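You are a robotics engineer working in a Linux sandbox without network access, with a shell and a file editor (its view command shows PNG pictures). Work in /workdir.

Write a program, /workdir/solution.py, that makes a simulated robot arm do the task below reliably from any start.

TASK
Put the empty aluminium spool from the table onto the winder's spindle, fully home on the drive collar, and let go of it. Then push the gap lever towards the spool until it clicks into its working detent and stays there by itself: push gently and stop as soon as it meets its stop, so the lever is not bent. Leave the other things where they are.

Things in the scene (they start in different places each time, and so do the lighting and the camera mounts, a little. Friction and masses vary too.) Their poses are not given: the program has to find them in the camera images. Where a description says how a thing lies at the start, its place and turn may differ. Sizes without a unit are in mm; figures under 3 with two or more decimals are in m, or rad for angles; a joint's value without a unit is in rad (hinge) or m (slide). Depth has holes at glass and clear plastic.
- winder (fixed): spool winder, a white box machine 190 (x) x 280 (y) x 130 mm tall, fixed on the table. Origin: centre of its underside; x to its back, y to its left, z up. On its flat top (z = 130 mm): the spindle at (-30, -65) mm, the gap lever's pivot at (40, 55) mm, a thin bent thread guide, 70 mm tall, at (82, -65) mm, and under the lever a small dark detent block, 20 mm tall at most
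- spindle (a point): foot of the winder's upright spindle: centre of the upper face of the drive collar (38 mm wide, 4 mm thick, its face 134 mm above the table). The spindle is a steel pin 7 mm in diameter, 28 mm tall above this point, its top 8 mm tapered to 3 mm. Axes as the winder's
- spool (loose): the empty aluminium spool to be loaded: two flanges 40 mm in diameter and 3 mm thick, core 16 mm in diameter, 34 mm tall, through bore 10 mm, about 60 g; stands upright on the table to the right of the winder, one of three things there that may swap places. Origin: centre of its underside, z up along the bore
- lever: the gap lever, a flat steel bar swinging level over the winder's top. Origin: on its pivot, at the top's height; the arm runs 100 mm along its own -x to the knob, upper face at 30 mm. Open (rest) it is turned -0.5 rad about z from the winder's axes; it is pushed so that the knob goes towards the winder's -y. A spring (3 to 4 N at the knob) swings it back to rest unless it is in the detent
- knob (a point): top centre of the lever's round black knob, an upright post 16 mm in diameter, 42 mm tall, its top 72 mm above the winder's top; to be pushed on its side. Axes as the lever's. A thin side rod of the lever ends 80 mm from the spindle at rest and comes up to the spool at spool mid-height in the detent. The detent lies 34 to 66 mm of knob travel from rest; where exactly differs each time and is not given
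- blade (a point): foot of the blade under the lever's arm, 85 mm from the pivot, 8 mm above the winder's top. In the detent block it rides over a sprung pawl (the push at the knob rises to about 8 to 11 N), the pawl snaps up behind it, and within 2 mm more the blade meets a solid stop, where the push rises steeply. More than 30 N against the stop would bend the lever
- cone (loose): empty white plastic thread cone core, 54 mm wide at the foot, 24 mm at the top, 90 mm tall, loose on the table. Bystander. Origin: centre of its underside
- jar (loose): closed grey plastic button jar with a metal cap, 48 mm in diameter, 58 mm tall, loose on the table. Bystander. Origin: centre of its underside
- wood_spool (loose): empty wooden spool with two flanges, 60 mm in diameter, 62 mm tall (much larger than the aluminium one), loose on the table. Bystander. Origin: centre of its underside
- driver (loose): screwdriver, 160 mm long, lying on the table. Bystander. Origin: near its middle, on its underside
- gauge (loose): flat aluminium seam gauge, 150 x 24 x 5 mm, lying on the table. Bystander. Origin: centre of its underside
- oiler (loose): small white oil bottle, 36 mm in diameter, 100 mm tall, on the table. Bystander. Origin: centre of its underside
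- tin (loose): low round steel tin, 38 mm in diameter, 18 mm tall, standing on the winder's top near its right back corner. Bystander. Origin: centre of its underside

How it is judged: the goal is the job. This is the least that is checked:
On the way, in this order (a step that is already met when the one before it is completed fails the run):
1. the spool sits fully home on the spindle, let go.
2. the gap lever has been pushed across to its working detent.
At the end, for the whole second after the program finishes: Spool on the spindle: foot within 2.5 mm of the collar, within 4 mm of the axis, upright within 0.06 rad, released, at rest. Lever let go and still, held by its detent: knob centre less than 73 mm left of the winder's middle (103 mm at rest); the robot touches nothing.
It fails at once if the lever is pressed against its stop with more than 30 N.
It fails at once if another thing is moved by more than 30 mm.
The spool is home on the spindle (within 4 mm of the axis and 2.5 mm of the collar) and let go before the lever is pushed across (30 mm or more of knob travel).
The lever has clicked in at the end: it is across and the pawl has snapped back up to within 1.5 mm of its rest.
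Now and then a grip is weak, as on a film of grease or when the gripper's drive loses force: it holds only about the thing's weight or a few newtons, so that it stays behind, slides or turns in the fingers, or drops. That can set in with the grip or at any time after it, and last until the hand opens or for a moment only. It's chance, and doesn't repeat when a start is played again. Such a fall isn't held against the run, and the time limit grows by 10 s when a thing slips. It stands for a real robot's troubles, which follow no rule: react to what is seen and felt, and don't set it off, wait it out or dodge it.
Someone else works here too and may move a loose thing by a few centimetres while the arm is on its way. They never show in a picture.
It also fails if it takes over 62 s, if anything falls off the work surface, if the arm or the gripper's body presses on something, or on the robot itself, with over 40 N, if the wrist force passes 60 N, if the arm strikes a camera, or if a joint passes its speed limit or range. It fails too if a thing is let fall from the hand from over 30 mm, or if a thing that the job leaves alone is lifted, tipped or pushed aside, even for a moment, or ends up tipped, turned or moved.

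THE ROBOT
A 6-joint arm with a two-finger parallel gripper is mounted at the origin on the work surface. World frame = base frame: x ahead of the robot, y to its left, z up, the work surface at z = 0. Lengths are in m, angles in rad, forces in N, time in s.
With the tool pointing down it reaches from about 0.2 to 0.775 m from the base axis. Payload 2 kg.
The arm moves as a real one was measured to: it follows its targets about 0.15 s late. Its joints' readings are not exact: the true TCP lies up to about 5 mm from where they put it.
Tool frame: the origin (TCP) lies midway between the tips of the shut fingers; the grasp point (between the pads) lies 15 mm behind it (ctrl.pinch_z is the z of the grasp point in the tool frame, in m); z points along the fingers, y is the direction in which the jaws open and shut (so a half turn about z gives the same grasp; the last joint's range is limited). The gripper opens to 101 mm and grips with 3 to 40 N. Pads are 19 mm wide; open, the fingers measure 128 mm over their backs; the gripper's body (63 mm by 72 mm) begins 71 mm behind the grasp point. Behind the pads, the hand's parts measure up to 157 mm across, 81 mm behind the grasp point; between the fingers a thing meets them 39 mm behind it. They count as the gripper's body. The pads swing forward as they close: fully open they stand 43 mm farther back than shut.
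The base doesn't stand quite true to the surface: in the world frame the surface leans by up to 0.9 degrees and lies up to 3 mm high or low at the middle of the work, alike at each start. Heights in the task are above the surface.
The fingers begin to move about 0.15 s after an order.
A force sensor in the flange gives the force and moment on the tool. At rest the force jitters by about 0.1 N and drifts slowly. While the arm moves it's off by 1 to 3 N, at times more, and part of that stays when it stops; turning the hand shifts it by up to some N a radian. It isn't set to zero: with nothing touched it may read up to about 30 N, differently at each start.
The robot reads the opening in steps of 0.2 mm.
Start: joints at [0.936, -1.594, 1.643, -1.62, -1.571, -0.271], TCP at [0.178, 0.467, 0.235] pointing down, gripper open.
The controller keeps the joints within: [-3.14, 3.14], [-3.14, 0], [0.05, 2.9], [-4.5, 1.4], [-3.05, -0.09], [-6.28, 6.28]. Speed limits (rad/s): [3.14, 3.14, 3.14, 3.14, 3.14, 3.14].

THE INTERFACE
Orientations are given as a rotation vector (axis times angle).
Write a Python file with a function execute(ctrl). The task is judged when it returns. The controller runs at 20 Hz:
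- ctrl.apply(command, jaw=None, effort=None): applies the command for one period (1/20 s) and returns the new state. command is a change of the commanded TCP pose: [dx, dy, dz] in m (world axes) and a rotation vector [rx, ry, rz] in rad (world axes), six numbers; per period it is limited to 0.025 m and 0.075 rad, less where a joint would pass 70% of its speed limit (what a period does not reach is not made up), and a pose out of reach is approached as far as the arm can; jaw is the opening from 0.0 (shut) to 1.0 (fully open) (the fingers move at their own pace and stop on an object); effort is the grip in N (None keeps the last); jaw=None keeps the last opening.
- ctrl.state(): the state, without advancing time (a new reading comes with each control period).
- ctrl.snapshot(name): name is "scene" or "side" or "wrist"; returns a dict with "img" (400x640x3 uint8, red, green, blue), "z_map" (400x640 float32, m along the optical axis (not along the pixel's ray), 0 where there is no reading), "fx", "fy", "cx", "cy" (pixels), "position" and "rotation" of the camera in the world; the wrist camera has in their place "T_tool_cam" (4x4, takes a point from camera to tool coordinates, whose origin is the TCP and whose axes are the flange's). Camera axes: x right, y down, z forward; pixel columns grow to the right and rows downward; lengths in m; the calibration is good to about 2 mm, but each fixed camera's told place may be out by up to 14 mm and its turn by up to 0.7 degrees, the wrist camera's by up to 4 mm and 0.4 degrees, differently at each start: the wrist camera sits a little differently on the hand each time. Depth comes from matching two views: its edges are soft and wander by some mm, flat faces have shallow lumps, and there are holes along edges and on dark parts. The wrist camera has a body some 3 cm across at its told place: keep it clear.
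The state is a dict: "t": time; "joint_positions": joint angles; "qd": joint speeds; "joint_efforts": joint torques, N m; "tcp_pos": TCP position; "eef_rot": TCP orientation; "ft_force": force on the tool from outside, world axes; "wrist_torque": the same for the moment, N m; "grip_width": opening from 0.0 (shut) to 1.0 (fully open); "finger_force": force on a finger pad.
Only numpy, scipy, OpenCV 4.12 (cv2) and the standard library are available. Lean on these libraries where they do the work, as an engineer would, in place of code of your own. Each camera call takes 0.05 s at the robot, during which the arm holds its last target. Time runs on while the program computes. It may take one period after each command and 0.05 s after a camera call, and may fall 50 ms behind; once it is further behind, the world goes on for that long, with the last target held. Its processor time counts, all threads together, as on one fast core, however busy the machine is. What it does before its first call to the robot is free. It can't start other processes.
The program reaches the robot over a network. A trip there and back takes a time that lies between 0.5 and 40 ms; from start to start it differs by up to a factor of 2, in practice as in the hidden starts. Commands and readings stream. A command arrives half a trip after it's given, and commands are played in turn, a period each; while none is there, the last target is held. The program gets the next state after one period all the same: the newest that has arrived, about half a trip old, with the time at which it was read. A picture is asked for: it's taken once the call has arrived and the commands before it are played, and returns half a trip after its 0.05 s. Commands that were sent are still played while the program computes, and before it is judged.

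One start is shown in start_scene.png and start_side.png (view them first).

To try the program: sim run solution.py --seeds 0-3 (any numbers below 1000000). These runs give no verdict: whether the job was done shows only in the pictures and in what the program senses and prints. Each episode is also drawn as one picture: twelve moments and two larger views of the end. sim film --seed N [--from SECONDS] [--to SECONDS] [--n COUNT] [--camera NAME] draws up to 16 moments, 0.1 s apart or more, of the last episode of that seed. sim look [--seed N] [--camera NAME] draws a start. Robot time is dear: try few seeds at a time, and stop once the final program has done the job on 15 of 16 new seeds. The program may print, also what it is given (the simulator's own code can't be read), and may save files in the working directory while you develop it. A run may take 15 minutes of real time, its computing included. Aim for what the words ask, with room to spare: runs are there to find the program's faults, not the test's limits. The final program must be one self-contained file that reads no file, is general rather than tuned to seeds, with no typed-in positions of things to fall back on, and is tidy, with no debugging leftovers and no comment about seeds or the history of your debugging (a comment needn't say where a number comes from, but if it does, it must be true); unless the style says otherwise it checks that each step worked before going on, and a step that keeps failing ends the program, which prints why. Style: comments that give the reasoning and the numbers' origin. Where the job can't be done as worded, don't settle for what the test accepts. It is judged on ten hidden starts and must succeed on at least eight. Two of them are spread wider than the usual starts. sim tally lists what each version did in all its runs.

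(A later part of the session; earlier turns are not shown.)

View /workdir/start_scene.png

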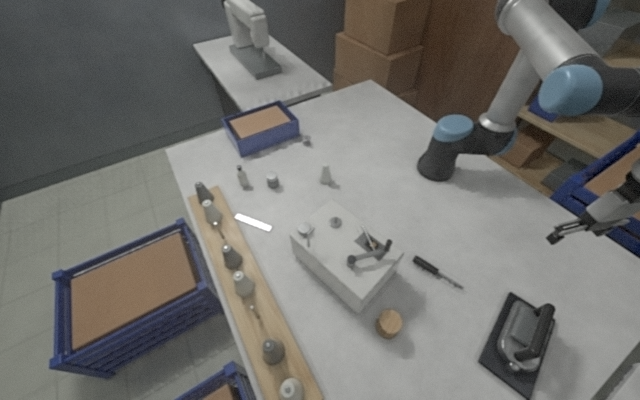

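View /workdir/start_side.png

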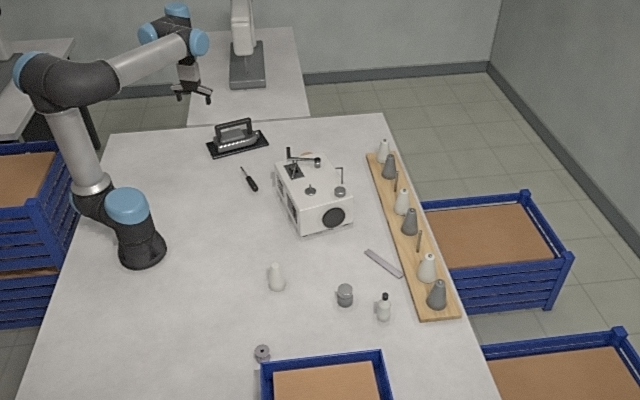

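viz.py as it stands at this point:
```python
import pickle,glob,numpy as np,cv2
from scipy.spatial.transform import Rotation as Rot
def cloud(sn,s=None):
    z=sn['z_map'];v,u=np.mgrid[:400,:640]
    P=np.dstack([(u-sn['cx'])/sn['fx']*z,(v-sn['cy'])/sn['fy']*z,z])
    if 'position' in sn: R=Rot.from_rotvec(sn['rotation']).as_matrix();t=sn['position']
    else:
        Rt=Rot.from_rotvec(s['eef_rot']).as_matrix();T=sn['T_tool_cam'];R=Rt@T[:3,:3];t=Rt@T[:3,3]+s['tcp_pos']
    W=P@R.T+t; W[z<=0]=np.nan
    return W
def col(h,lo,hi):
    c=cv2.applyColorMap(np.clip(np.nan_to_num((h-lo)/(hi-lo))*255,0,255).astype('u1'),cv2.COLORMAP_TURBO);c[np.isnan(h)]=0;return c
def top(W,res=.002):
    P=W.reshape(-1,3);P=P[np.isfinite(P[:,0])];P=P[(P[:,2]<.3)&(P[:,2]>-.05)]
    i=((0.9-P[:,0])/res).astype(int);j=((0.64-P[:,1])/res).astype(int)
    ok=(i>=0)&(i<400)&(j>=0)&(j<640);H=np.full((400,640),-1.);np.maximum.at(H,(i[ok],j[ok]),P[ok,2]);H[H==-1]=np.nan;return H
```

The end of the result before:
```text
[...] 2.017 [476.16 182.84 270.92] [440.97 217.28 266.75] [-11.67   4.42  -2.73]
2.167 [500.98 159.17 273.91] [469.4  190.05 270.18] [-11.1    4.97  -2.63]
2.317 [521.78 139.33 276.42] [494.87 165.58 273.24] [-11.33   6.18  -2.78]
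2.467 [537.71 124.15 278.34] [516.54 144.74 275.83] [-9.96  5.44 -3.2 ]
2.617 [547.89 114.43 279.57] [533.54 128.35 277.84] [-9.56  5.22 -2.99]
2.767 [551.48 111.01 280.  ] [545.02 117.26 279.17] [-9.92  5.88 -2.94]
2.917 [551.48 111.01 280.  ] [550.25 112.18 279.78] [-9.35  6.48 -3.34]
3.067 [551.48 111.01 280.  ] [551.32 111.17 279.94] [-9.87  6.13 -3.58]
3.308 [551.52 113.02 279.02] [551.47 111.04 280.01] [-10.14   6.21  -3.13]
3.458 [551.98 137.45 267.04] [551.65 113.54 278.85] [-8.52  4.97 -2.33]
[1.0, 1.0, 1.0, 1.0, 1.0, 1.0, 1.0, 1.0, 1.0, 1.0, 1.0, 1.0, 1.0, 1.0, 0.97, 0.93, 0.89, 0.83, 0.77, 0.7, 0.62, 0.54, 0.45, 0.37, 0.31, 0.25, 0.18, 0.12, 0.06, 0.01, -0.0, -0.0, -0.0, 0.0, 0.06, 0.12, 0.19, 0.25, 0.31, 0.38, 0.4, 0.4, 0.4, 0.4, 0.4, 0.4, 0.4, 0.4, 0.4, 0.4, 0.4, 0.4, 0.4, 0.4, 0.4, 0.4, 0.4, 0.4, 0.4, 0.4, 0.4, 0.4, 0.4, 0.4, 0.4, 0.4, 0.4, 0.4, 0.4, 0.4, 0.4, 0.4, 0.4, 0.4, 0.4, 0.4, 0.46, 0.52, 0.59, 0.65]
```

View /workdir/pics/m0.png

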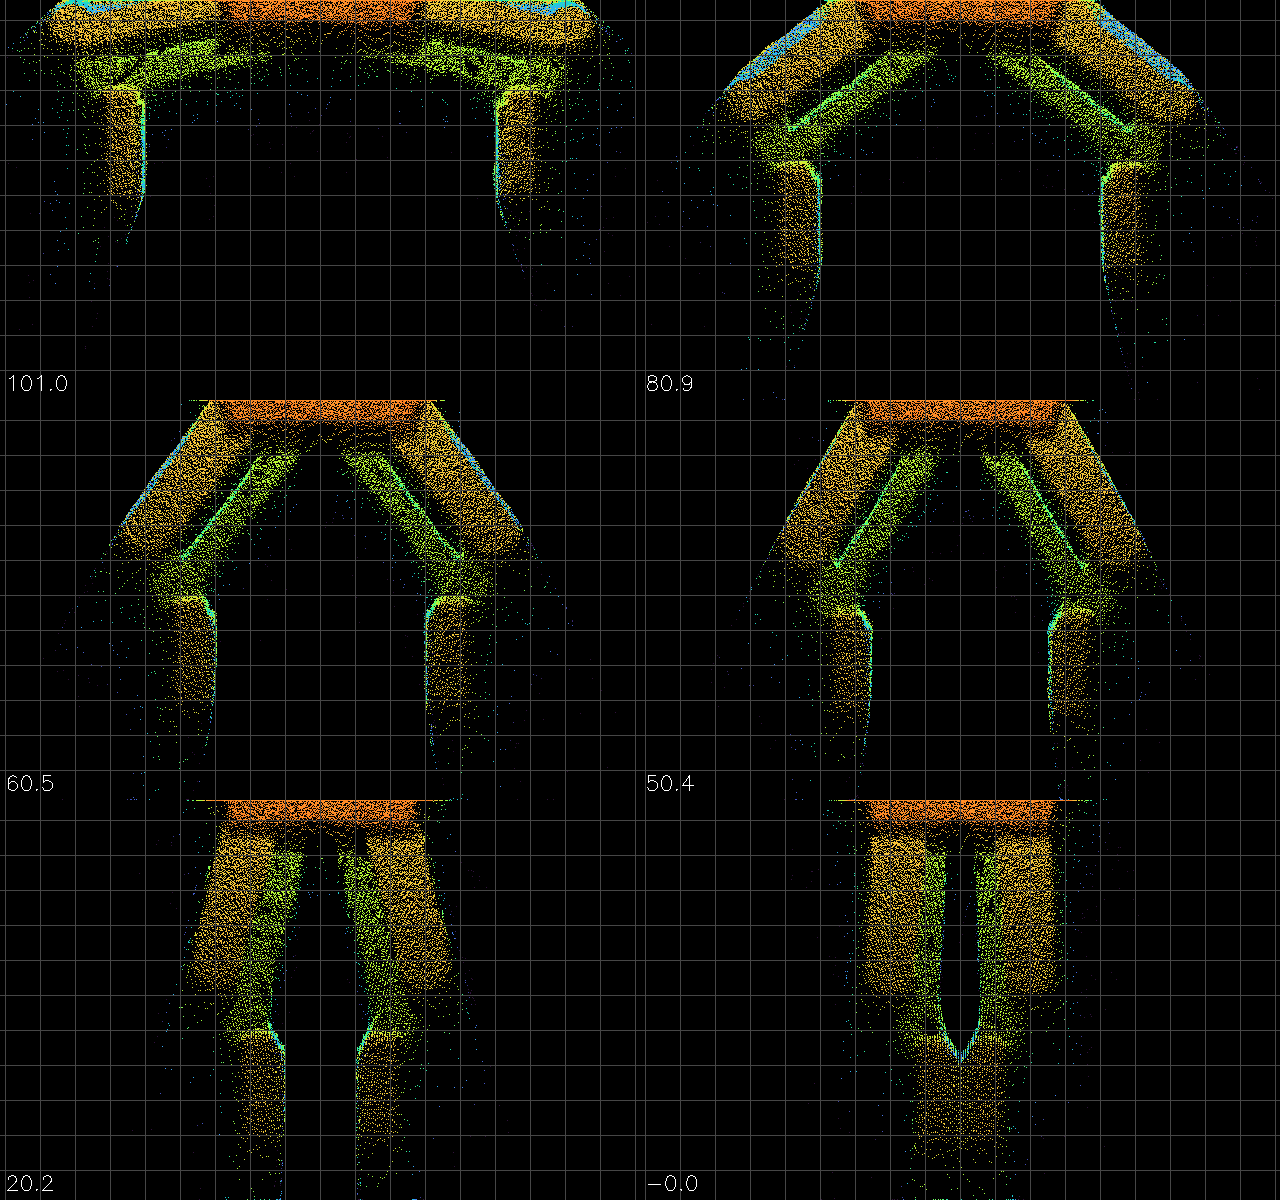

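```bash
cd /workdir; cat > a2.py <<'E'
from viz import *
np.set_printoptions(precision=2,suppress=True,linewidth=150)
def tool(sn):
    z=sn['z_map'];v,u=np.mgrid[:400,:640]
    P=np.dstack([(u-sn['cx'])/sn['fx']*z,(v-sn['cy'])/sn['fy']*z,z]);T=sn['T_tool_cam'];W=P@T[:3,:3].T+T[:3,3];W[z<=0]=np.nan;return W
def ret(w): return np.sqrt(55**2-3.2**2)-np.sqrt(55**2-(w/2+3.2)**2)
def cal(sn,s):
    w=s['grip_width']*101;P=tool(sn).reshape(-1,3)*1000;P=P[np.isfinite(P[:,0])];P[:,2]+=ret(w)
    o=np.array([0,0,-4.])
    for it in range(4):
        Q=P-o;a=abs(Q[:,1])-w/2
        core=(a>3)&(a<9)&(abs(Q[:,2]+15)<8)&(abs(Q[:,0]-9.5)<8)
        o[0]+=np.median(Q[core,0])-9.5
        Q=P-o;face=(abs(Q[:,0]-9.5)<1.5)&(a>-5)&(a<17)&(abs(Q[:,2]+15)<20)
        F=Q[face];l=F[F[:,1]<0];r=F[F[:,1]>0]
        o[1]+=(np.median(l[:,1])+np.median(r[:,1]))/2
        o[2]+=np.mean(np.percentile(F[:,2],[5,95]))+15
    print(round(w,1),o,np.percentile(F[:,2],[1,5,50,95,99]),np.percentile(r[:,1]-w/2,[2,98]),len(F))
for f in sorted(glob.glob('data/p0*')):
    d=pickle.load(open(f,'rb'));cal(d['wrist'],d['s'])
ims=[]
for f in sorted(glob.glob('data/p1*')):
    d=pickle.load(open(f,'rb'));print()
    for sn,s in d['out']:cal(sn,s)
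    ims.append(np.hstack([cv2.resize(d['out'][i][0]['img'][150:290,240:400,::-1],None,fx=4,fy=4,interpolation=cv2.INTER_CUBIC) for i in (2,3,-1)]))
cv2.imwrite('pics/m.png',np.vstack(ims))
E
python3 a2.py
```

View /workdir/pics/m.png

```text
101.0 [-2.36  0.79 -5.6 ] [-29.96 -28.78 -17.08  -1.22   0.63] [-0.05 10.83] 2657
101.0 [-1.02 -2.5  -6.46] [-29.95 -28.89 -17.44  -1.11   0.99] [ 0.08 11.36] 2757

101.0 [ 1.25  0.12 -7.76] [-29.8  -28.84 -17.1   -1.16   0.93] [-0.1  10.73] 2812
-0.0 [ 1.28 -0.09 -7.95] [-29.77 -28.62 -16.58  -1.38   1.04] [ 0.57 11.85] 1337
40.3 [ 1.28  0.16 -8.21] [-29.63 -28.58 -16.93  -1.42   1.45] [ 0.79 11.19] 1396
40.3 [ 1.2   0.19 -7.95] [-29.91 -28.63 -16.48  -1.37   1.99] [ 0.78 11.23] 1387
101.0 [ 1.3  -0.   -7.73] [-29.88 -28.71 -16.71  -1.29   0.84] [ 0.02 11.06] 2735
101.0 [ 1.31  0.09 -7.83] [-29.88 -28.77 -17.43  -1.23   0.94] [-0.09 11.14] 2779
80.9 [ 1.34  0.18 -8.21] [-29.42 -28.37 -16.98  -1.63   0.55] [ 0.26 11.08] 1853
60.5 [ 1.33  0.07 -8.37] [-29.48 -28.39 -17.03  -1.61   0.92] [ 0.2  11.28] 1547
50.4 [ 1.25 -0.06 -8.39] [-29.18 -28.25 -16.89  -1.75   0.94] [ 0.52 11.51] 1427
40.3 [ 1.16  0.13 -8.24] [-29.68 -28.53 -16.31  -1.47   1.48] [ 0.48 11.45] 1426
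20.2 [ 1.13 -0.09 -8.41] [-29.65 -28.5  -16.91  -1.5    1.62] [ 1.26 11.66] 1319
-0.0 [ 1.34  0.01 -8.3 ] [-29.47 -28.18 -16.46  -1.82   1.23] [ 0.51 11.92] 1280

101.0 [ 1.61 -0.06 -3.86] [-29.18 -28.31 -16.54  -1.69   0.77] [-0.3  10.83] 2429
-0.0 [ 1.3   0.13 -4.47] [-29.2  -28.16 -16.74  -1.84   1.2 ] [ 0.89 11.74] 1186
40.3 [ 1.21 -0.2  -4.48] [-29.22 -28.3  -16.25  -1.7    1.33] [ 0.33 11.88] 1375
40.3 [ 1.48  0.03 -4.28] [-29.26 -28.18 -16.7   -1.82   0.99] [ 0.48 11.52] 1274
101.0 [ 1.49 -0.07 -3.62] [-29.71 -28.53 -16.59  -1.47   0.88] [-0.37 10.96] 2567
101.0 [ 1.48 -0.2  -3.66] [-29.59 -28.51 -16.82  -1.49   0.73] [-0.37 11.19] 2549
80.9 [ 1.27 -0.05 -3.79] [-29.71 -28.7  -16.42  -1.3    1.76] [-0.13 11.35] 1794
60.5 [ 1.41 -0.02 -3.95] [-29.79 -28.47 -16.87  -1.53   0.79] [ 0.34 11.11] 1467
50.4 [ 1.49 -0.19 -4.31] [-29.23 -28.35 -17.2   -1.65   1.25] [ 0.42 11.38] 1320
40.3 [ 1.36 -0.01 -4.56] [-28.92 -28.02 -16.43  -1.98   0.63] [ 0.19 11.5 ] 1332
20.2 [ 1.42  0.23 -4.42] [-29.29 -28.27 -17.46  -1.73   1.14] [ 1.26 11.46] 1181
-0.0 [ 1.25  0.22 -4.43] [-29.2  -28.22 -16.41  -1.78   0.9 ] [ 0.32 11.73] 1236
```

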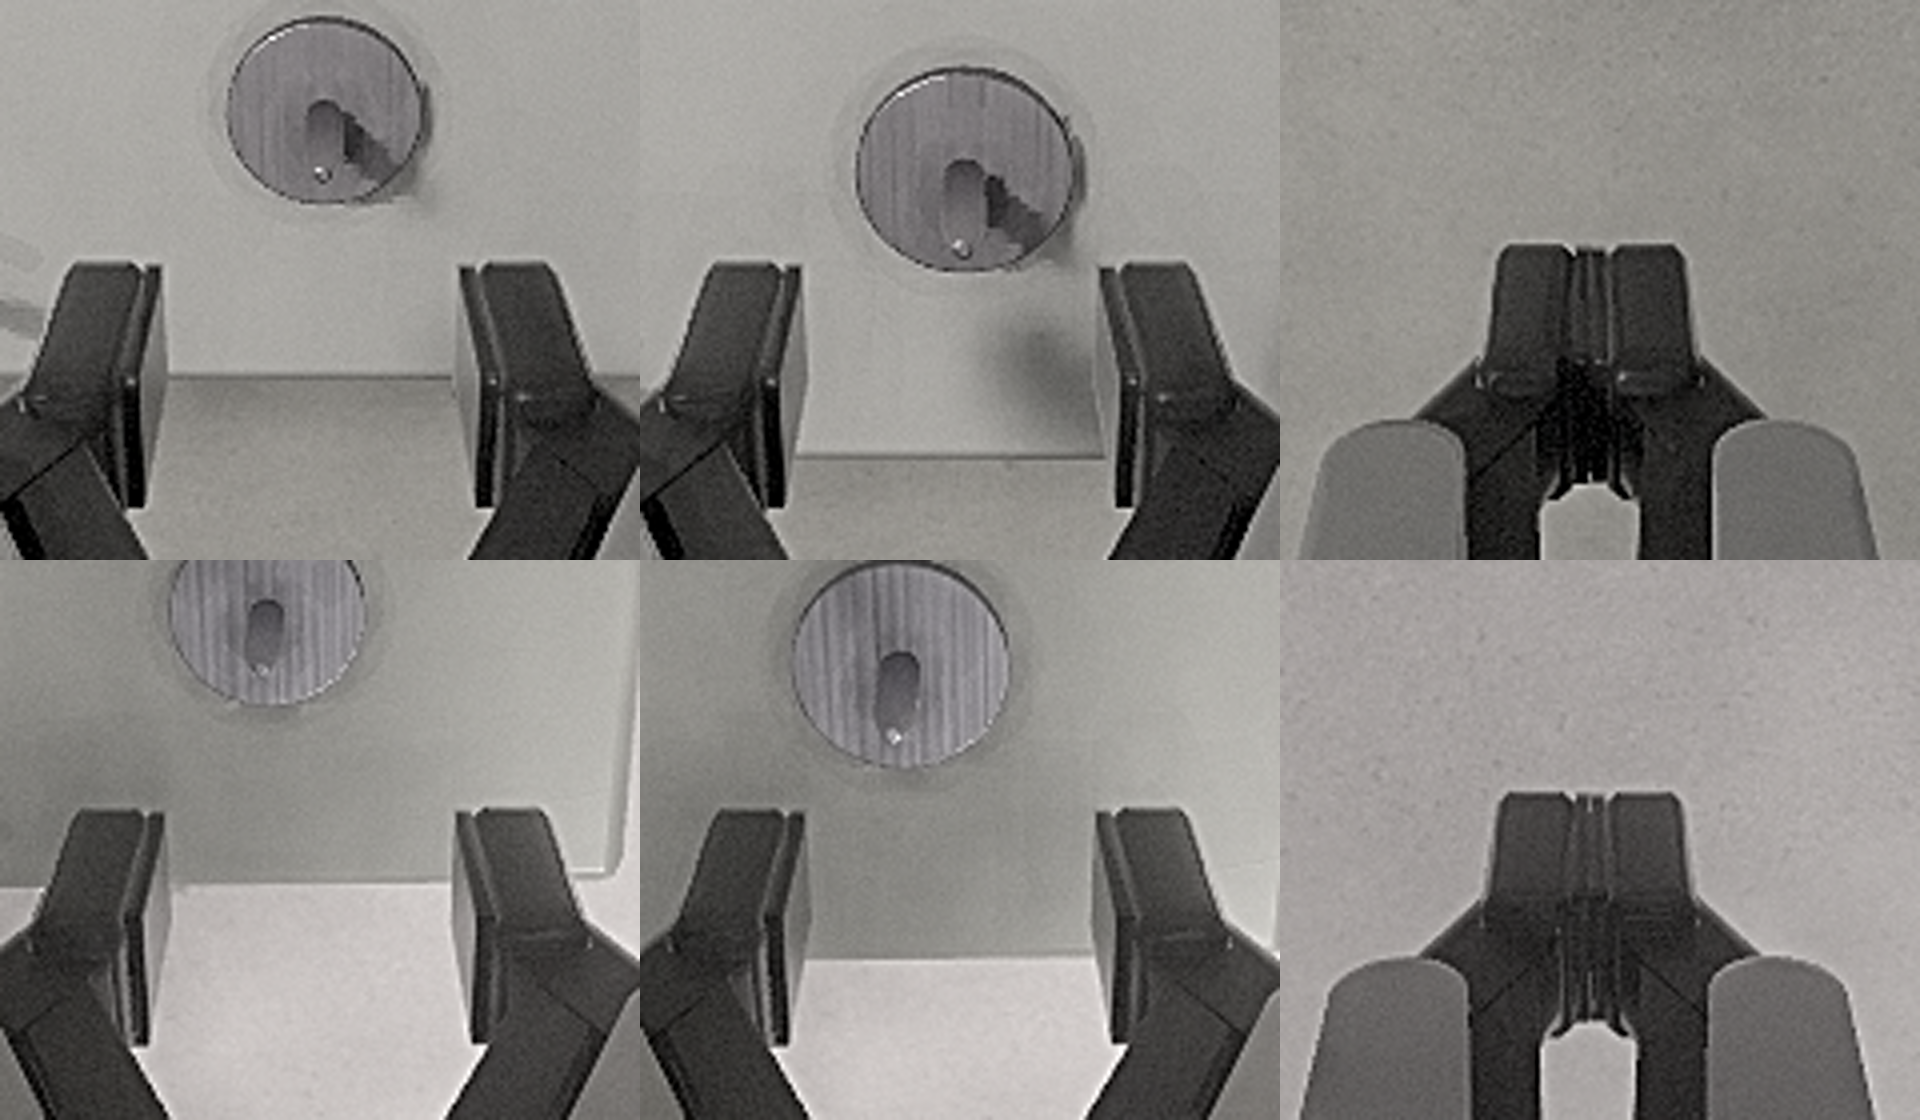

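```bash
cd /workdir; cat > solution.py <<'E'
"""Load the aluminium spool onto the winder's spindle, then latch the gap lever."""
from dataclasses import dataclass

import cv2
import numpy as np
from scipy.spatial import cKDTree
from scipy.spatial.transform import Rotation

cv2.setNumThreads(1)

MM = 1e-3
DT = 0.05
UP = np.array([0.0, 0.0, 1.0])

WINDER_SIZE = np.array([190, 280]) * MM
WINDER_HEIGHT = 130 * MM
SPINDLE = np.array([-30, -65, 4]) * MM
PIVOT = np.array([40, 55, 0]) * MM
COLLAR_RADIUS, PIN_HEIGHT = 19 * MM, 28 * MM
LEVER_LENGTH, LEVER_REST = 100 * MM, -0.5
KNOB_RADIUS, KNOB_TOP = 8 * MM, 72 * MM
SPOOL_RADIUS, SPOOL_HEIGHT, FLANGE = 20 * MM, 34 * MM, 3 * MM
CORE_RADIUS, BORE_RADIUS = 8 * MM, 5 * MM
JAW_MAX, PAD_WIDTH = 101 * MM, 19 * MM
PAD_LENGTH, PAD_THICKNESS = 30 * MM, 12 * MM
OPENING = 64 * MM
GRIP = 25.0
GRIP_DEPTH = 21 * MM


class Failure(Exception):
    """A step cannot be done; the message says why."""


def unit(v):
    return v / np.linalg.norm(v)


def heading(angle):
    return np.array([np.cos(angle), np.sin(angle), 0.0])


def bearing(v):
    return np.arctan2(v[1], v[0])


def pointing_down(yaw):
    return Rotation.from_euler("xz", [np.pi, yaw])


def pad_retreat(opening):
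    link, offset = 55 * MM, 3.2 * MM
    reach = min(opening, JAW_MAX) / 2 + offset
    return np.sqrt(link**2 - offset**2) - np.sqrt(link**2 - reach**2)


def hand_boxes(opening):
    half, tip = opening / 2 / MM, -pad_retreat(opening) / MM
    return np.array([
        [[-10, half, tip - 30], [10, half + 12, tip]],
        [[-10, -half - 12, tip - 30], [10, -half, tip]],
        [[-10, -half - 19, tip - 45], [10, half + 19, tip - 30]],
        [[-14, -half - 31, -115], [14, half + 31, tip - 40]],
        [[-36, -40, -260], [36, 40, -86]],
        [[0, -25, -200], [115, 25, -155]],
    ]) * MM


def distance_to_hand(points, opening):
    gaps = [np.linalg.norm(points - np.clip(points, low, high), axis=-1)
            for low, high in hand_boxes(opening).astype(np.float32)]
    return np.min(gaps, axis=0)


@dataclass
class Plane:
    point: np.ndarray
    normal: np.ndarray

    @classmethod
    def fit(cls, points, tolerances=(8 * MM, 4 * MM, 2 * MM, 2 * MM)):
        points = points[::max(1, len(points) // 3000)].astype(float)
        near = points
        for tolerance in (*tolerances, None):
            if len(near) < 20:
                raise Failure("too few depth points to fit a plane")
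            centre = near.mean(axis=0)
            normal = np.linalg.eigh(np.cov(near.T))[1][:, 0]
            plane = cls(centre, normal * np.sign(normal[2]))
            if tolerance:
                near = points[np.abs(plane.height(points)) < tolerance]
        return plane

    def height(self, points):
        return (points - self.point) @ self.normal

    def foot(self, point):
        return point - self.height(point) * self.normal

    def axes(self):
        a = unit(np.cross([0, 1, 0], self.normal))
        return np.array([a, np.cross(self.normal, a)])


class View:
    def __init__(self, shot, rotation, position):
        self.rotation, self.position = rotation, position
        self.focal = np.array([shot["fx"], shot["fy"]])
        self.centre = np.array([shot["cx"], shot["cy"]])
        self.grey = cv2.cvtColor(shot["img"], cv2.COLOR_RGB2GRAY).astype(np.float32)
        depth = shot["z_map"]
        self.valid = depth > 0
        matrix = np.array([[shot["fx"], 0, shot["cx"]], [0, shot["fy"], shot["cy"]], [0, 0, 1]])
        rays = np.c_[rotation @ np.linalg.inv(matrix), position]
        rows, columns = np.indices(depth.shape, dtype=np.float32)
        self.points = cv2.transform(cv2.merge([columns * depth, rows * depth, depth, np.ones_like(depth)]), rays)
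        kernel = np.ones((3, 3), np.uint8)
        spread = cv2.dilate(depth, kernel) - cv2.erode(np.where(self.valid, depth, 9).astype(np.float32), kernel)
        self.solid = self.valid & (spread < 0.035 * depth)
        self.world = self.solid

    def brightness(self, points):
        local = (points - self.position) @ self.rotation
        pixels = (local[..., :2] / local[..., 2:] * self.focal + self.centre).astype(np.float32)
        return cv2.remap(self.grey, pixels, None, cv2.INTER_LINEAR, borderMode=cv2.BORDER_REPLICATE)

    def support(self, near):
        points = self.points[::3, ::3][self.world[::3, ::3]]
        return Plane.fit(points[np.abs(near.height(points)) < 15 * MM])


def fit_circles(view, plane, radii, search):
    step = 0.25 * MM
    count = int((max(radii) + search) / step) + 6
    ticks = np.arange(-count, count + 1) * step
    grid = np.dstack(np.meshgrid(ticks, ticks))
    patch = cv2.GaussianBlur(np.log(view.brightness(plane.point + grid @ plane.axes()) + 10), (0, 0), 1.0)
    slope = np.dstack([cv2.Sobel(patch, cv2.CV_32F, 1, 0), cv2.Sobel(patch, cv2.CV_32F, 0, 1)]) / 8
    reach = int(search / step)
    score = np.zeros((2 * reach + 1,) * 2)
    for radius in radii:
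        for angle in np.linspace(0, 2 * np.pi, 90, endpoint=False):
            outward = heading(angle)[:2]
            x, y = np.rint(count + outward * radius / step).astype(int)
            score += np.tanh(np.abs(slope[y - reach:y + reach + 1, x - reach:x + reach + 1] @ outward) / 0.04)
    y, x = np.unravel_index(np.argmax(cv2.GaussianBlur(score, (0, 0), 1.0)), score.shape)
    return plane.point + (np.array([x, y]) - reach) * step @ plane.axes(), score[y, x] / (90 * len(radii))


def clusters(points, cell):
    if len(points) == 0:
        return []
    index = ((points[:, :2] - points[:, :2].min(axis=0)) / cell).astype(int)
    grid = np.zeros(index.max(axis=0) + 1, np.uint8)
    grid[tuple(index.T)] = 1
    labels = cv2.connectedComponents(grid)[1][tuple(index.T)]
    sizes = np.bincount(labels)
    return [points[labels == k] for k in np.argsort(-sizes) if sizes[k] >= 30]


@dataclass
class Winder:
    top: Plane
    yaw: float

    def at(self, local):
        flat = Rotation.from_euler("z", self.yaw).apply([local[0], local[1], 0])
        return self.top.foot(self.top.point + flat) + local[2] * self.top.normal

    def local(self, points):
        flat = Rotation.from_euler("z", -self.yaw).apply(points - self.top.point)
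        flat[..., 2] = self.top.height(points)
        return flat

    def knob(self, angle):
        return self.at(PIVOT - LEVER_LENGTH * heading(angle) + KNOB_TOP * UP)


def find_winder(view, tolerance):
    points = view.points[view.world & (np.abs(view.points[..., 2] - WINDER_HEIGHT) < 35 * MM)]
    points = points[np.linalg.norm(points[:, :2], axis=1) < 0.9]
    for group in clusters(points, 10 * MM):
        if len(group) < 500:
            break
        level = np.abs(group[:, 2] - np.median(group[:, 2])) < 10 * MM
        if level.sum() < 300:
            continue
        top = Plane.fit(group[level], [tolerance] * 3)
        face = clusters(group[np.abs(top.height(group)) < tolerance], 10 * MM)[0]
        centre, size, degrees = cv2.minAreaRect(face[:, :2].astype(np.float32))
        if np.abs(np.sort(size) - WINDER_SIZE).max() < 35 * MM:
            yaw = np.radians(degrees) + (np.pi / 2 if size[0] > size[1] else 0)
            outward = bearing(centre)
            yaw = outward + (yaw - outward + np.pi / 2) % np.pi - np.pi / 2
            return Winder(Plane(top.foot(np.r_[centre, top.point[2]]), top.normal), yaw)
    return None


def find_knob(view, winder):
    top = view.support(winder.top)
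    points = view.points[view.world]
    points = points[np.abs(top.height(points) - KNOB_TOP) < 3 * MM]
    if len(points):
        local = winder.local(points)
        on_arc = np.abs(np.linalg.norm((local - PIVOT)[:, :2], axis=1) - LEVER_LENGTH) < 20 * MM
        for group in clusters(points[on_arc & (local[:, 0] < 0) & (local[:, 1] > 0)], 4 * MM):
            centre = np.median(group, axis=0)
            return top.foot(centre) + KNOB_TOP * top.normal
    raise Failure("the lever's knob is not to be seen")


def find_collar(view, winder):
    top = view.support(winder.top)
    guess = top.foot(winder.at(SPINDLE))
    middle = Plane(guess + SPINDLE[2] / 2 * top.normal, top.normal)
    centre, quality = fit_circles(view, middle, [COLLAR_RADIUS], 7 * MM)
    print("collar", (centre - middle.point).round(4), round(quality, 2))
    return top.foot(centre) + SPINDLE[2] * top.normal


@dataclass
class Spool:
    top: np.ndarray
    axis: np.ndarray

    @property
    def foot(self):
        return self.top - SPOOL_HEIGHT * self.axis


def fit_flange(view, points):
    if len(points) < 100:
        return None
    try:
        face = Plane.fit(points, (4 * MM, 2.5 * MM, 1.5 * MM, 1.5 * MM))
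    except Failure:
        return None
    flat = (points[np.abs(face.height(points)) < 2 * MM] - face.point) @ face.axes().T
    hull = cv2.convexHull((flat / MM).astype(np.float32))
    centre, radius = cv2.minEnclosingCircle(hull)
    fill = cv2.contourArea(hull) / (np.pi * radius**2)
    if not (16 < radius < 23.5 and fill > 0.7 and len(flat) > 0.6 * len(points)):
        return None
    face.point = face.point + np.array(centre) * MM @ face.axes()
    centre, quality = fit_circles(view, face, [BORE_RADIUS, SPOOL_RADIUS], 3 * MM)
    print("flange", round(radius, 1), round(fill, 2), (centre - face.point).round(4), round(quality, 2), face.normal.round(3))
    return Spool(centre, face.normal)


def find_spool(view, support):
    points = view.points[view.world]
    height = support.height(points)
    for group in clusters(points[(height > 30 * MM) & (height < 43 * MM)], 3 * MM):
        if np.ptp(group[:, :2], axis=0).max() < 60 * MM:
            spool = fit_flange(view, group)
            if spool and spool.axis[2] > 0.95:
                return spool
    return None


def obstacles(view, support, spool):
    points = view.points[::2, ::2][view.world[::2, ::2]]
    away = np.linalg.norm((points - (spool.top + spool.foot) / 2)[:, :2], axis=1)
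    points = points[(support.height(points) > 4 * MM) & (away > 30 * MM) & (away < 0.26)]
    cell = 6 * MM
    cells = np.unique(np.rint(points / cell).astype(int), axis=0)
    floor = int(support.foot(spool.top)[2] / cell) + 1
    layers = [np.c_[cells[cells[:, 2] >= z, :2], np.full((cells[:, 2] >= z).sum(), z)]
              for z in range(floor, cells[:, 2].max(initial=floor) + 1, 2)]
    return np.unique(np.vstack([cells, *layers]), axis=0) * cell


class Arm:
    def __init__(self, ctrl):
        self.ctrl = ctrl
        self.state = ctrl.state()
        self.position, self.rotation = self.measured()
        self.jaw, self.effort = JAW_MAX, GRIP
        self.camera_error = np.zeros(3)

    def measured(self):
        return np.array(self.state["tcp_pos"]), Rotation.from_rotvec(self.state["eef_rot"])

    @property
    def opening(self):
        return self.state["grip_width"] * JAW_MAX

    @property
    def force(self):
        return np.array(self.state["ft_force"])

    def step(self, shift=(0, 0, 0), turn=(0, 0, 0)):
        self.state = self.ctrl.apply(np.r_[shift, turn], jaw=self.jaw / JAW_MAX, effort=self.effort)
        self.position = self.position + shift
        self.rotation = Rotation.from_rotvec(turn) * self.rotation

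    def step_to(self, position, rotation):
        self.step(position - self.position, (rotation * self.rotation.inv()).as_rotvec())

    def wait(self, seconds):
        forces = []
        for _ in range(round(seconds / DT)):
            self.step()
            forces.append(self.force)
        return np.mean(forces[-3:], axis=0)

    def settle(self):
        for _ in range(12):
            self.step()
            position, rotation = self.measured()
            if (np.linalg.norm(position - self.position) < 0.4 * MM
                    and (rotation * self.rotation.inv()).magnitude() < 0.002):
                return
        self.position, self.rotation = self.measured()

    def move(self, *waypoints, rotation=None, speed=0.4, acceleration=1.6, stop=None, settle=True):
        start, start_rotation = self.position, self.rotation
        legs = np.diff([start, *waypoints], axis=0)
        lengths = np.linalg.norm(legs, axis=1)
        turn = np.zeros(3) if rotation is None else (rotation * start_rotation.inv()).as_rotvec()
        turning = np.argmax(np.linalg.norm(legs[:, :2], axis=1))
        times = np.maximum(np.maximum(1.5 * lengths / speed, np.sqrt(6 * lengths / acceleration)), DT)
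        angle = np.linalg.norm(turn)
        times[turning] = max(times[turning], 1.5 * angle / 1.3, np.sqrt(6 * angle / 6.0))
        overlaps = 0.3 * np.minimum(times[:-1], times[1:])
        begins = np.r_[0, np.cumsum(times[:-1] - overlaps)]
        for t in np.arange(DT, begins[-1] + times[-1] + DT, DT):
            phase = np.clip((t - begins) / times, 0, 1)
            done = phase**2 * (3 - 2 * phase)
            self.step_to(start + done @ legs, Rotation.from_rotvec(turn * done[turning]) * start_rotation)
            if stop and stop():
                return False
        if settle:
            self.settle()
        return True

    def set_jaw(self, opening, effort=GRIP):
        self.jaw, self.effort = opening, effort
        history = []
        for _ in range(40):
            self.step()
            history.append(self.opening)
            if abs(self.opening - opening) < 1 * MM or (len(history) > 7 and np.ptp(history[-4:]) < 0.3 * MM):
                break

    def look(self):
        shot = self.ctrl.snapshot("wrist")
        self.state = self.ctrl.state()
        position, rotation = self.measured()
        mount = np.array(shot["T_tool_cam"])
        matrix = rotation.as_matrix()
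        view = View(shot, matrix @ mount[:3, :3], position + matrix @ (mount[:3, 3] - self.camera_error))
        view.tool = cv2.transform(view.points, np.c_[matrix.T, -matrix.T @ position])
        coarse = view.tool[::4, ::4]
        own = (distance_to_hand(coarse, self.opening) < 5 * MM) & view.valid[::4, ::4]
        own = cv2.dilate(own.astype(np.uint8), np.ones((5, 5), np.uint8))
        view.world = view.solid & (cv2.resize(own, view.valid.shape[::-1], interpolation=cv2.INTER_NEAREST) == 0)
        return view

    def calibrate_camera(self):
        view = self.look()
        points = view.tool[view.valid & (view.tool[..., 2] < 0)] + pad_retreat(self.opening) * UP
        target = np.array([PAD_WIDTH / 2, 0, -PAD_LENGTH / 2])
        error = np.zeros(3)
        for depth_tolerance in (9 * MM, 2 * MM, 1.5 * MM, 1.5 * MM, 1.5 * MM):
            x, y, z = (points - error - target).T
            across = np.abs(np.abs(y) - (self.opening + PAD_THICKNESS) / 2)
            middle = (across < 3 * MM) & (np.abs(z) < 8 * MM) & (np.abs(x) < 9 * MM)
            if middle.sum() < 50:
                raise Failure("the wrist camera does not see the pads")
            out = np.median(x[middle])
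            face = (np.abs(x - out) < 1.5 * MM) & (across < 11 * MM) & (np.abs(z) < 20 * MM)
            error += [out, (np.median(y[face & (y < 0)]) + np.median(y[face & (y > 0)])) / 2,
                      np.percentile(z[face], [5, 95]).mean()]
        self.camera_error = error
        print("camera", (error / MM).round(1))


def clearance(points, position, rotation, opening):
    if len(points) == 0:
        return np.inf
    return distance_to_hand(rotation.inv().apply(points - position), opening).min()


class Job:
    def __init__(self, ctrl):
        self.ctrl = ctrl
        self.arm = Arm(ctrl)
        self.winder = self.table = None

    def say(self, text):
        print(f"{self.arm.state['t']:5.1f} s  {text}")

    def survey_winder(self):
        arm = self.arm
        arm.calibrate_camera()
        for name in ("scene", "side"):
            shot = self.ctrl.snapshot(name)
            view = View(shot, Rotation.from_rotvec(shot["rotation"]).as_matrix(), shot["position"])
            rough = find_winder(view, 8 * MM)
            if rough:
                break
        else:
            raise Failure("the fixed cameras do not show the winder")
        above = np.r_[rough.top.point[:2], 0.29]
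        arm.move(np.r_[arm.position[:2], 0.26], above, rotation=pointing_down(rough.yaw))
        view = arm.look()
        self.winder = find_winder(view, 3 * MM)
        if not self.winder:
            raise Failure("the wrist camera does not show the winder")
        top = self.winder.top
        self.table = view.support(Plane(top.point - WINDER_HEIGHT * top.normal, top.normal))
        print("winder", rough, self.winder, self.winder.local(find_knob(view, self.winder)))

    def search(self):
        arm = self.arm
        outward = bearing(self.winder.top.point)
        for ahead, left in ((-0.07, -0.32), (-0.2, -0.32), (0.1, -0.32)):
            place = self.winder.top.point + ahead * heading(outward) + left * heading(outward + np.pi / 2)
            place[2] = 0.26
            arm.move(place, rotation=pointing_down(bearing(place) / 2))
            view = arm.look()
            support = view.support(self.table)
            spool = find_spool(view, support)
            if spool:
                return spool, support, obstacles(view, support, spool)
        raise Failure("the spool is not to be seen")

    def grip_position(self, spool):
        return spool.top - (GRIP_DEPTH + pad_retreat(2 * SPOOL_RADIUS)) * UP

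    def best_yaw(self, spool, things):
        position = self.grip_position(spool)
        things = things[np.linalg.norm((things - position)[:, :2], axis=1) < 0.15]
        now = bearing(self.arm.rotation.apply([1, 0, 0]))
        yaws = bearing(position) + np.radians(np.arange(-90, 91, 15))
        room = np.array([clearance(things, position, pointing_down(yaw), OPENING) for yaw in yaws])
        best = np.argmax(np.minimum(room, 25 * MM) - 3 * MM * np.abs(yaws - now))
        print("room", (room / MM).round(), best)
        return yaws[best]

    def held_spool(self, view):
        x, y, z = np.moveaxis(view.tool, -1, 0)
        between = view.solid & (np.abs(x) < 30 * MM) & (np.abs(y) < 18.5 * MM) & (z > -45 * MM) & (z < 3 * MM)
        if between.sum() < 300:
            return None
        level = np.median(z[between])
        spool = fit_flange(view, view.points[between & (np.abs(z - level) < 10 * MM)])
        if spool is None:
            return None
        position, rotation = self.arm.measured()
        held = Spool(rotation.inv().apply(spool.top - position), rotation.inv().apply(spool.axis))
        print("held", (held.top / MM).round(1), held.axis.round(3), round(self.arm.opening / MM, 1), self.arm.state["finger_force"])
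        return held

    def pick(self, spool, support, things):
        arm = self.arm
        arm.jaw = OPENING
        rotation = pointing_down(self.best_yaw(spool, things))
        arm.move(np.r_[spool.top[:2], 0.2], spool.top + 40 * MM * UP, rotation=rotation)
        view = arm.look()
        spool = find_spool(view, view.support(support))
        arm.move(spool.top + 10 * MM * UP, self.grip_position(spool), speed=0.12)
        arm.set_jaw(0)
        self.held_spool(arm.look())
        arm.move(arm.position + 15 * MM * UP)
        return self.held_spool(arm.look())

    def place(self, held):
        arm, winder = self.arm, self.winder
        rotation = pointing_down(winder.yaw)
        lookout = winder.at(SPINDLE + np.array([-34, 0, 54]) * MM)
        arm.move(np.r_[arm.position[:2], lookout[2]], lookout, rotation=rotation, speed=0.3, acceleration=1.0)
        view = arm.look()
        collar = find_collar(view, winder)
        held = self.held_spool(view)
        home = collar - rotation.apply(held.foot)
        arm.move(home + (PIN_HEIGHT + 5 * MM) * UP)
        self.held_spool(arm.look())
        rest = arm.wait(0.15)
        for _ in range(200):
            left = arm.position[2] - home[2]
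            arm.step(-UP * DT * (0.015 if left > 4 * MM else 0.006))
            force = arm.force - rest
            if force[2] > 4 or left < -5 * MM:
                break
        arm.wait(0.3)
        self.say(f"down {(arm.measured()[0] - home) / MM} {arm.force - rest}")
        self.held_spool(arm.look())
        arm.set_jaw(OPENING)
        arm.move(arm.position + 60 * MM * UP)
        view = arm.look()
        top = view.support(winder.top)
        spool = find_spool(view, top)
        self.say(f"spool {(spool.foot - collar) / MM}")

    def push_lever(self):
        arm, winder = self.arm, self.winder

        def pose(angle, shift=0):
            yaw = winder.yaw + angle
            behind = (KNOB_RADIUS + PAD_THICKNESS) * heading(yaw + np.pi / 2)
            return winder.knob(angle) + behind - 24 * MM * UP + shift, pointing_down(yaw)

        arm.jaw, arm.effort = 0, 40
        angle = LEVER_REST - 0.08
        start, rotation = pose(angle)
        arm.move(arm.position + 35 * MM * UP, start + 50 * MM * UP, rotation=rotation)
        shift = find_knob(arm.look(), winder) - winder.knob(LEVER_REST)
        print("knob", shift / MM)
        arm.move(pose(angle, shift)[0], speed=0.1)
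        rest = arm.wait(0.15)
        for _ in range(400):
            angle += DT * (0.2 if angle < LEVER_REST + 0.22 else 0.05)
            arm.step_to(*pose(angle, shift))
            push = (arm.force - rest) @ heading(winder.yaw + angle + np.pi / 2)
            if push > 14:
                break
        arm.wait(0.3)
        arm.move(pose(angle - 0.1, shift)[0])
        arm.move(arm.position + 50 * MM * UP)
        self.say(f"knob {winder.local(find_knob(arm.look(), winder))}")

    def run(self):
        self.survey_winder()
        held = self.pick(*self.search())
        self.place(held)
        self.push_lever()


def execute(ctrl):
    job = Job(ctrl)
    try:
        job.run()
    except Failure as reason:
        job.say(f"stopped: {reason}")
E
cat > mkdev.py <<'E'
import sys
src=open('solution.py').read()
extra=open(sys.argv[1]).read() if len(sys.argv)>1 else ''
open('dev.py','w').write(src+'\n'+extra+'''
import pickle,time,traceback
_ex=execute
class _W:
    def __init__(s,c): s.c=c;s.log=[];s.shots=[];s.pinch_z=c.pinch_z
    def state(s): return s.c.state()
    def apply(s,cmd,jaw=None,effort=None):
        st=s.c.apply(cmd,jaw=jaw,effort=effort);s.log.append((np.array(cmd),jaw,st));return st
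    def snapshot(s,n):
        sn=s.c.snapshot(n);s.shots.append((n,sn,s.c.state()));return sn
def execute(ctrl):
    w=_W(ctrl)
    try: _ex(w)
    except Exception: print(traceback.format_exc())
    f='data/r_%d.pkl'%(time.time()*100%1e8);print(f)
    pickle.dump(dict(log=w.log,shots=w.shots),open(f,'wb'))
''')
E
python3 mkdev.py; sim run dev.py --seeds 5
```

```text
seed 5: ran (29.87 s, 0.07 s of it while the program computed)
  peaks (forces smoothed over 0.04 s; joint_speed as a share of its limit): {'wrist_N': 16.04, 'joint_speed': 0.49}
  printed:
    camera [ 2.6  1.1 -3.6]
    winder Winder(top=Plane(point=array([0.58851873, 0.1395797 , 0.13301983]), normal=array([-0.00176873,  0.01608515,  0.99986906])), yaw=np.float64(-0.11005273520254377)) Winder(top=Plane(point=array([0.58288034, 0.13989815, 0.12621518]), normal=array([-0.01115622,  0.01160549,  0.99987042])), yaw=np.float64(-0.1015740292400582)) [-0.04777781  0.10347777  0.07202125]
    flange 18.8 0.87 [ 0.001  -0.0002  0.    ] 0.77 [0.003 0.02  1.   ]
    room [12. 12. 13. 16. 19. 22. 27. 34. 33. 26. 19. 13. 12.] 7
    flange 18.8 0.94 [0.0005 0.     0.    ] 0.89 [-0.006  0.007  1.   ]
    flange 19.8 0.9 [0.001  0.0002 0.    ] 0.93 [-0.011  0.01   1.   ]
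    held [  0.5  -0.3 -26. ] [-0.012 -0.008 -1.   ] 39.8 22.463362935116038
    flange 19.2 0.94 [ 0.      0.0002 -0.    ] 0.88 [-0.016  0.011  1.   ]
    held [  0.5  -0.3 -25.8] [-0.017 -0.009 -1.   ] 39.6 23.551423922443746
    collar [-0.002   0.0012 -0.    ] 0.9
    flange 19.0 0.95 [-0.0002  0.0002 -0.    ] 0.94 [-0.015  0.01   1.   ]
    held [  0.5  -0.2 -25.9] [-0.016 -0.008 -1.   ] 39.6 23.550188955086355
    flange 19.9 0.87 [0.0007 0.0007 0.    ] 0.96 [-0.015  0.006  1.   ]
    held [  0.5  -0.3 -25.9] [-0.016 -0.005 -1.   ] 39.6 23.547739869797226
     14.8 s  down [ 0.20448771 -0.02390602 -0.10146065] [-5.93796715 -0.14463919 14.53846928]
    flange 19.6 0.91 [0.0005 0.     0.    ] 0.91 [-0.014  0.012  1.   ]
    held [  0.2  -0.2 -26. ] [-0.014 -0.01  -1.   ] 39.6 24.7141152393084
    flange 19.3 0.88 [ 0.0002 -0.0005  0.    ] 0.88 [-0.013  0.011  1.   ]
     16.2 s  spool [-0.64951289 -0.03701542  0.01468665]
    knob [1.91078373 0.62762379 0.82322597]
     28.5 s  knob [-0.05922573  0.05517371  0.07250302]
    data/r_21412119.pkl
seed 5 drawn, picture: /workdir/pics/film_5_5.png
1 run
```

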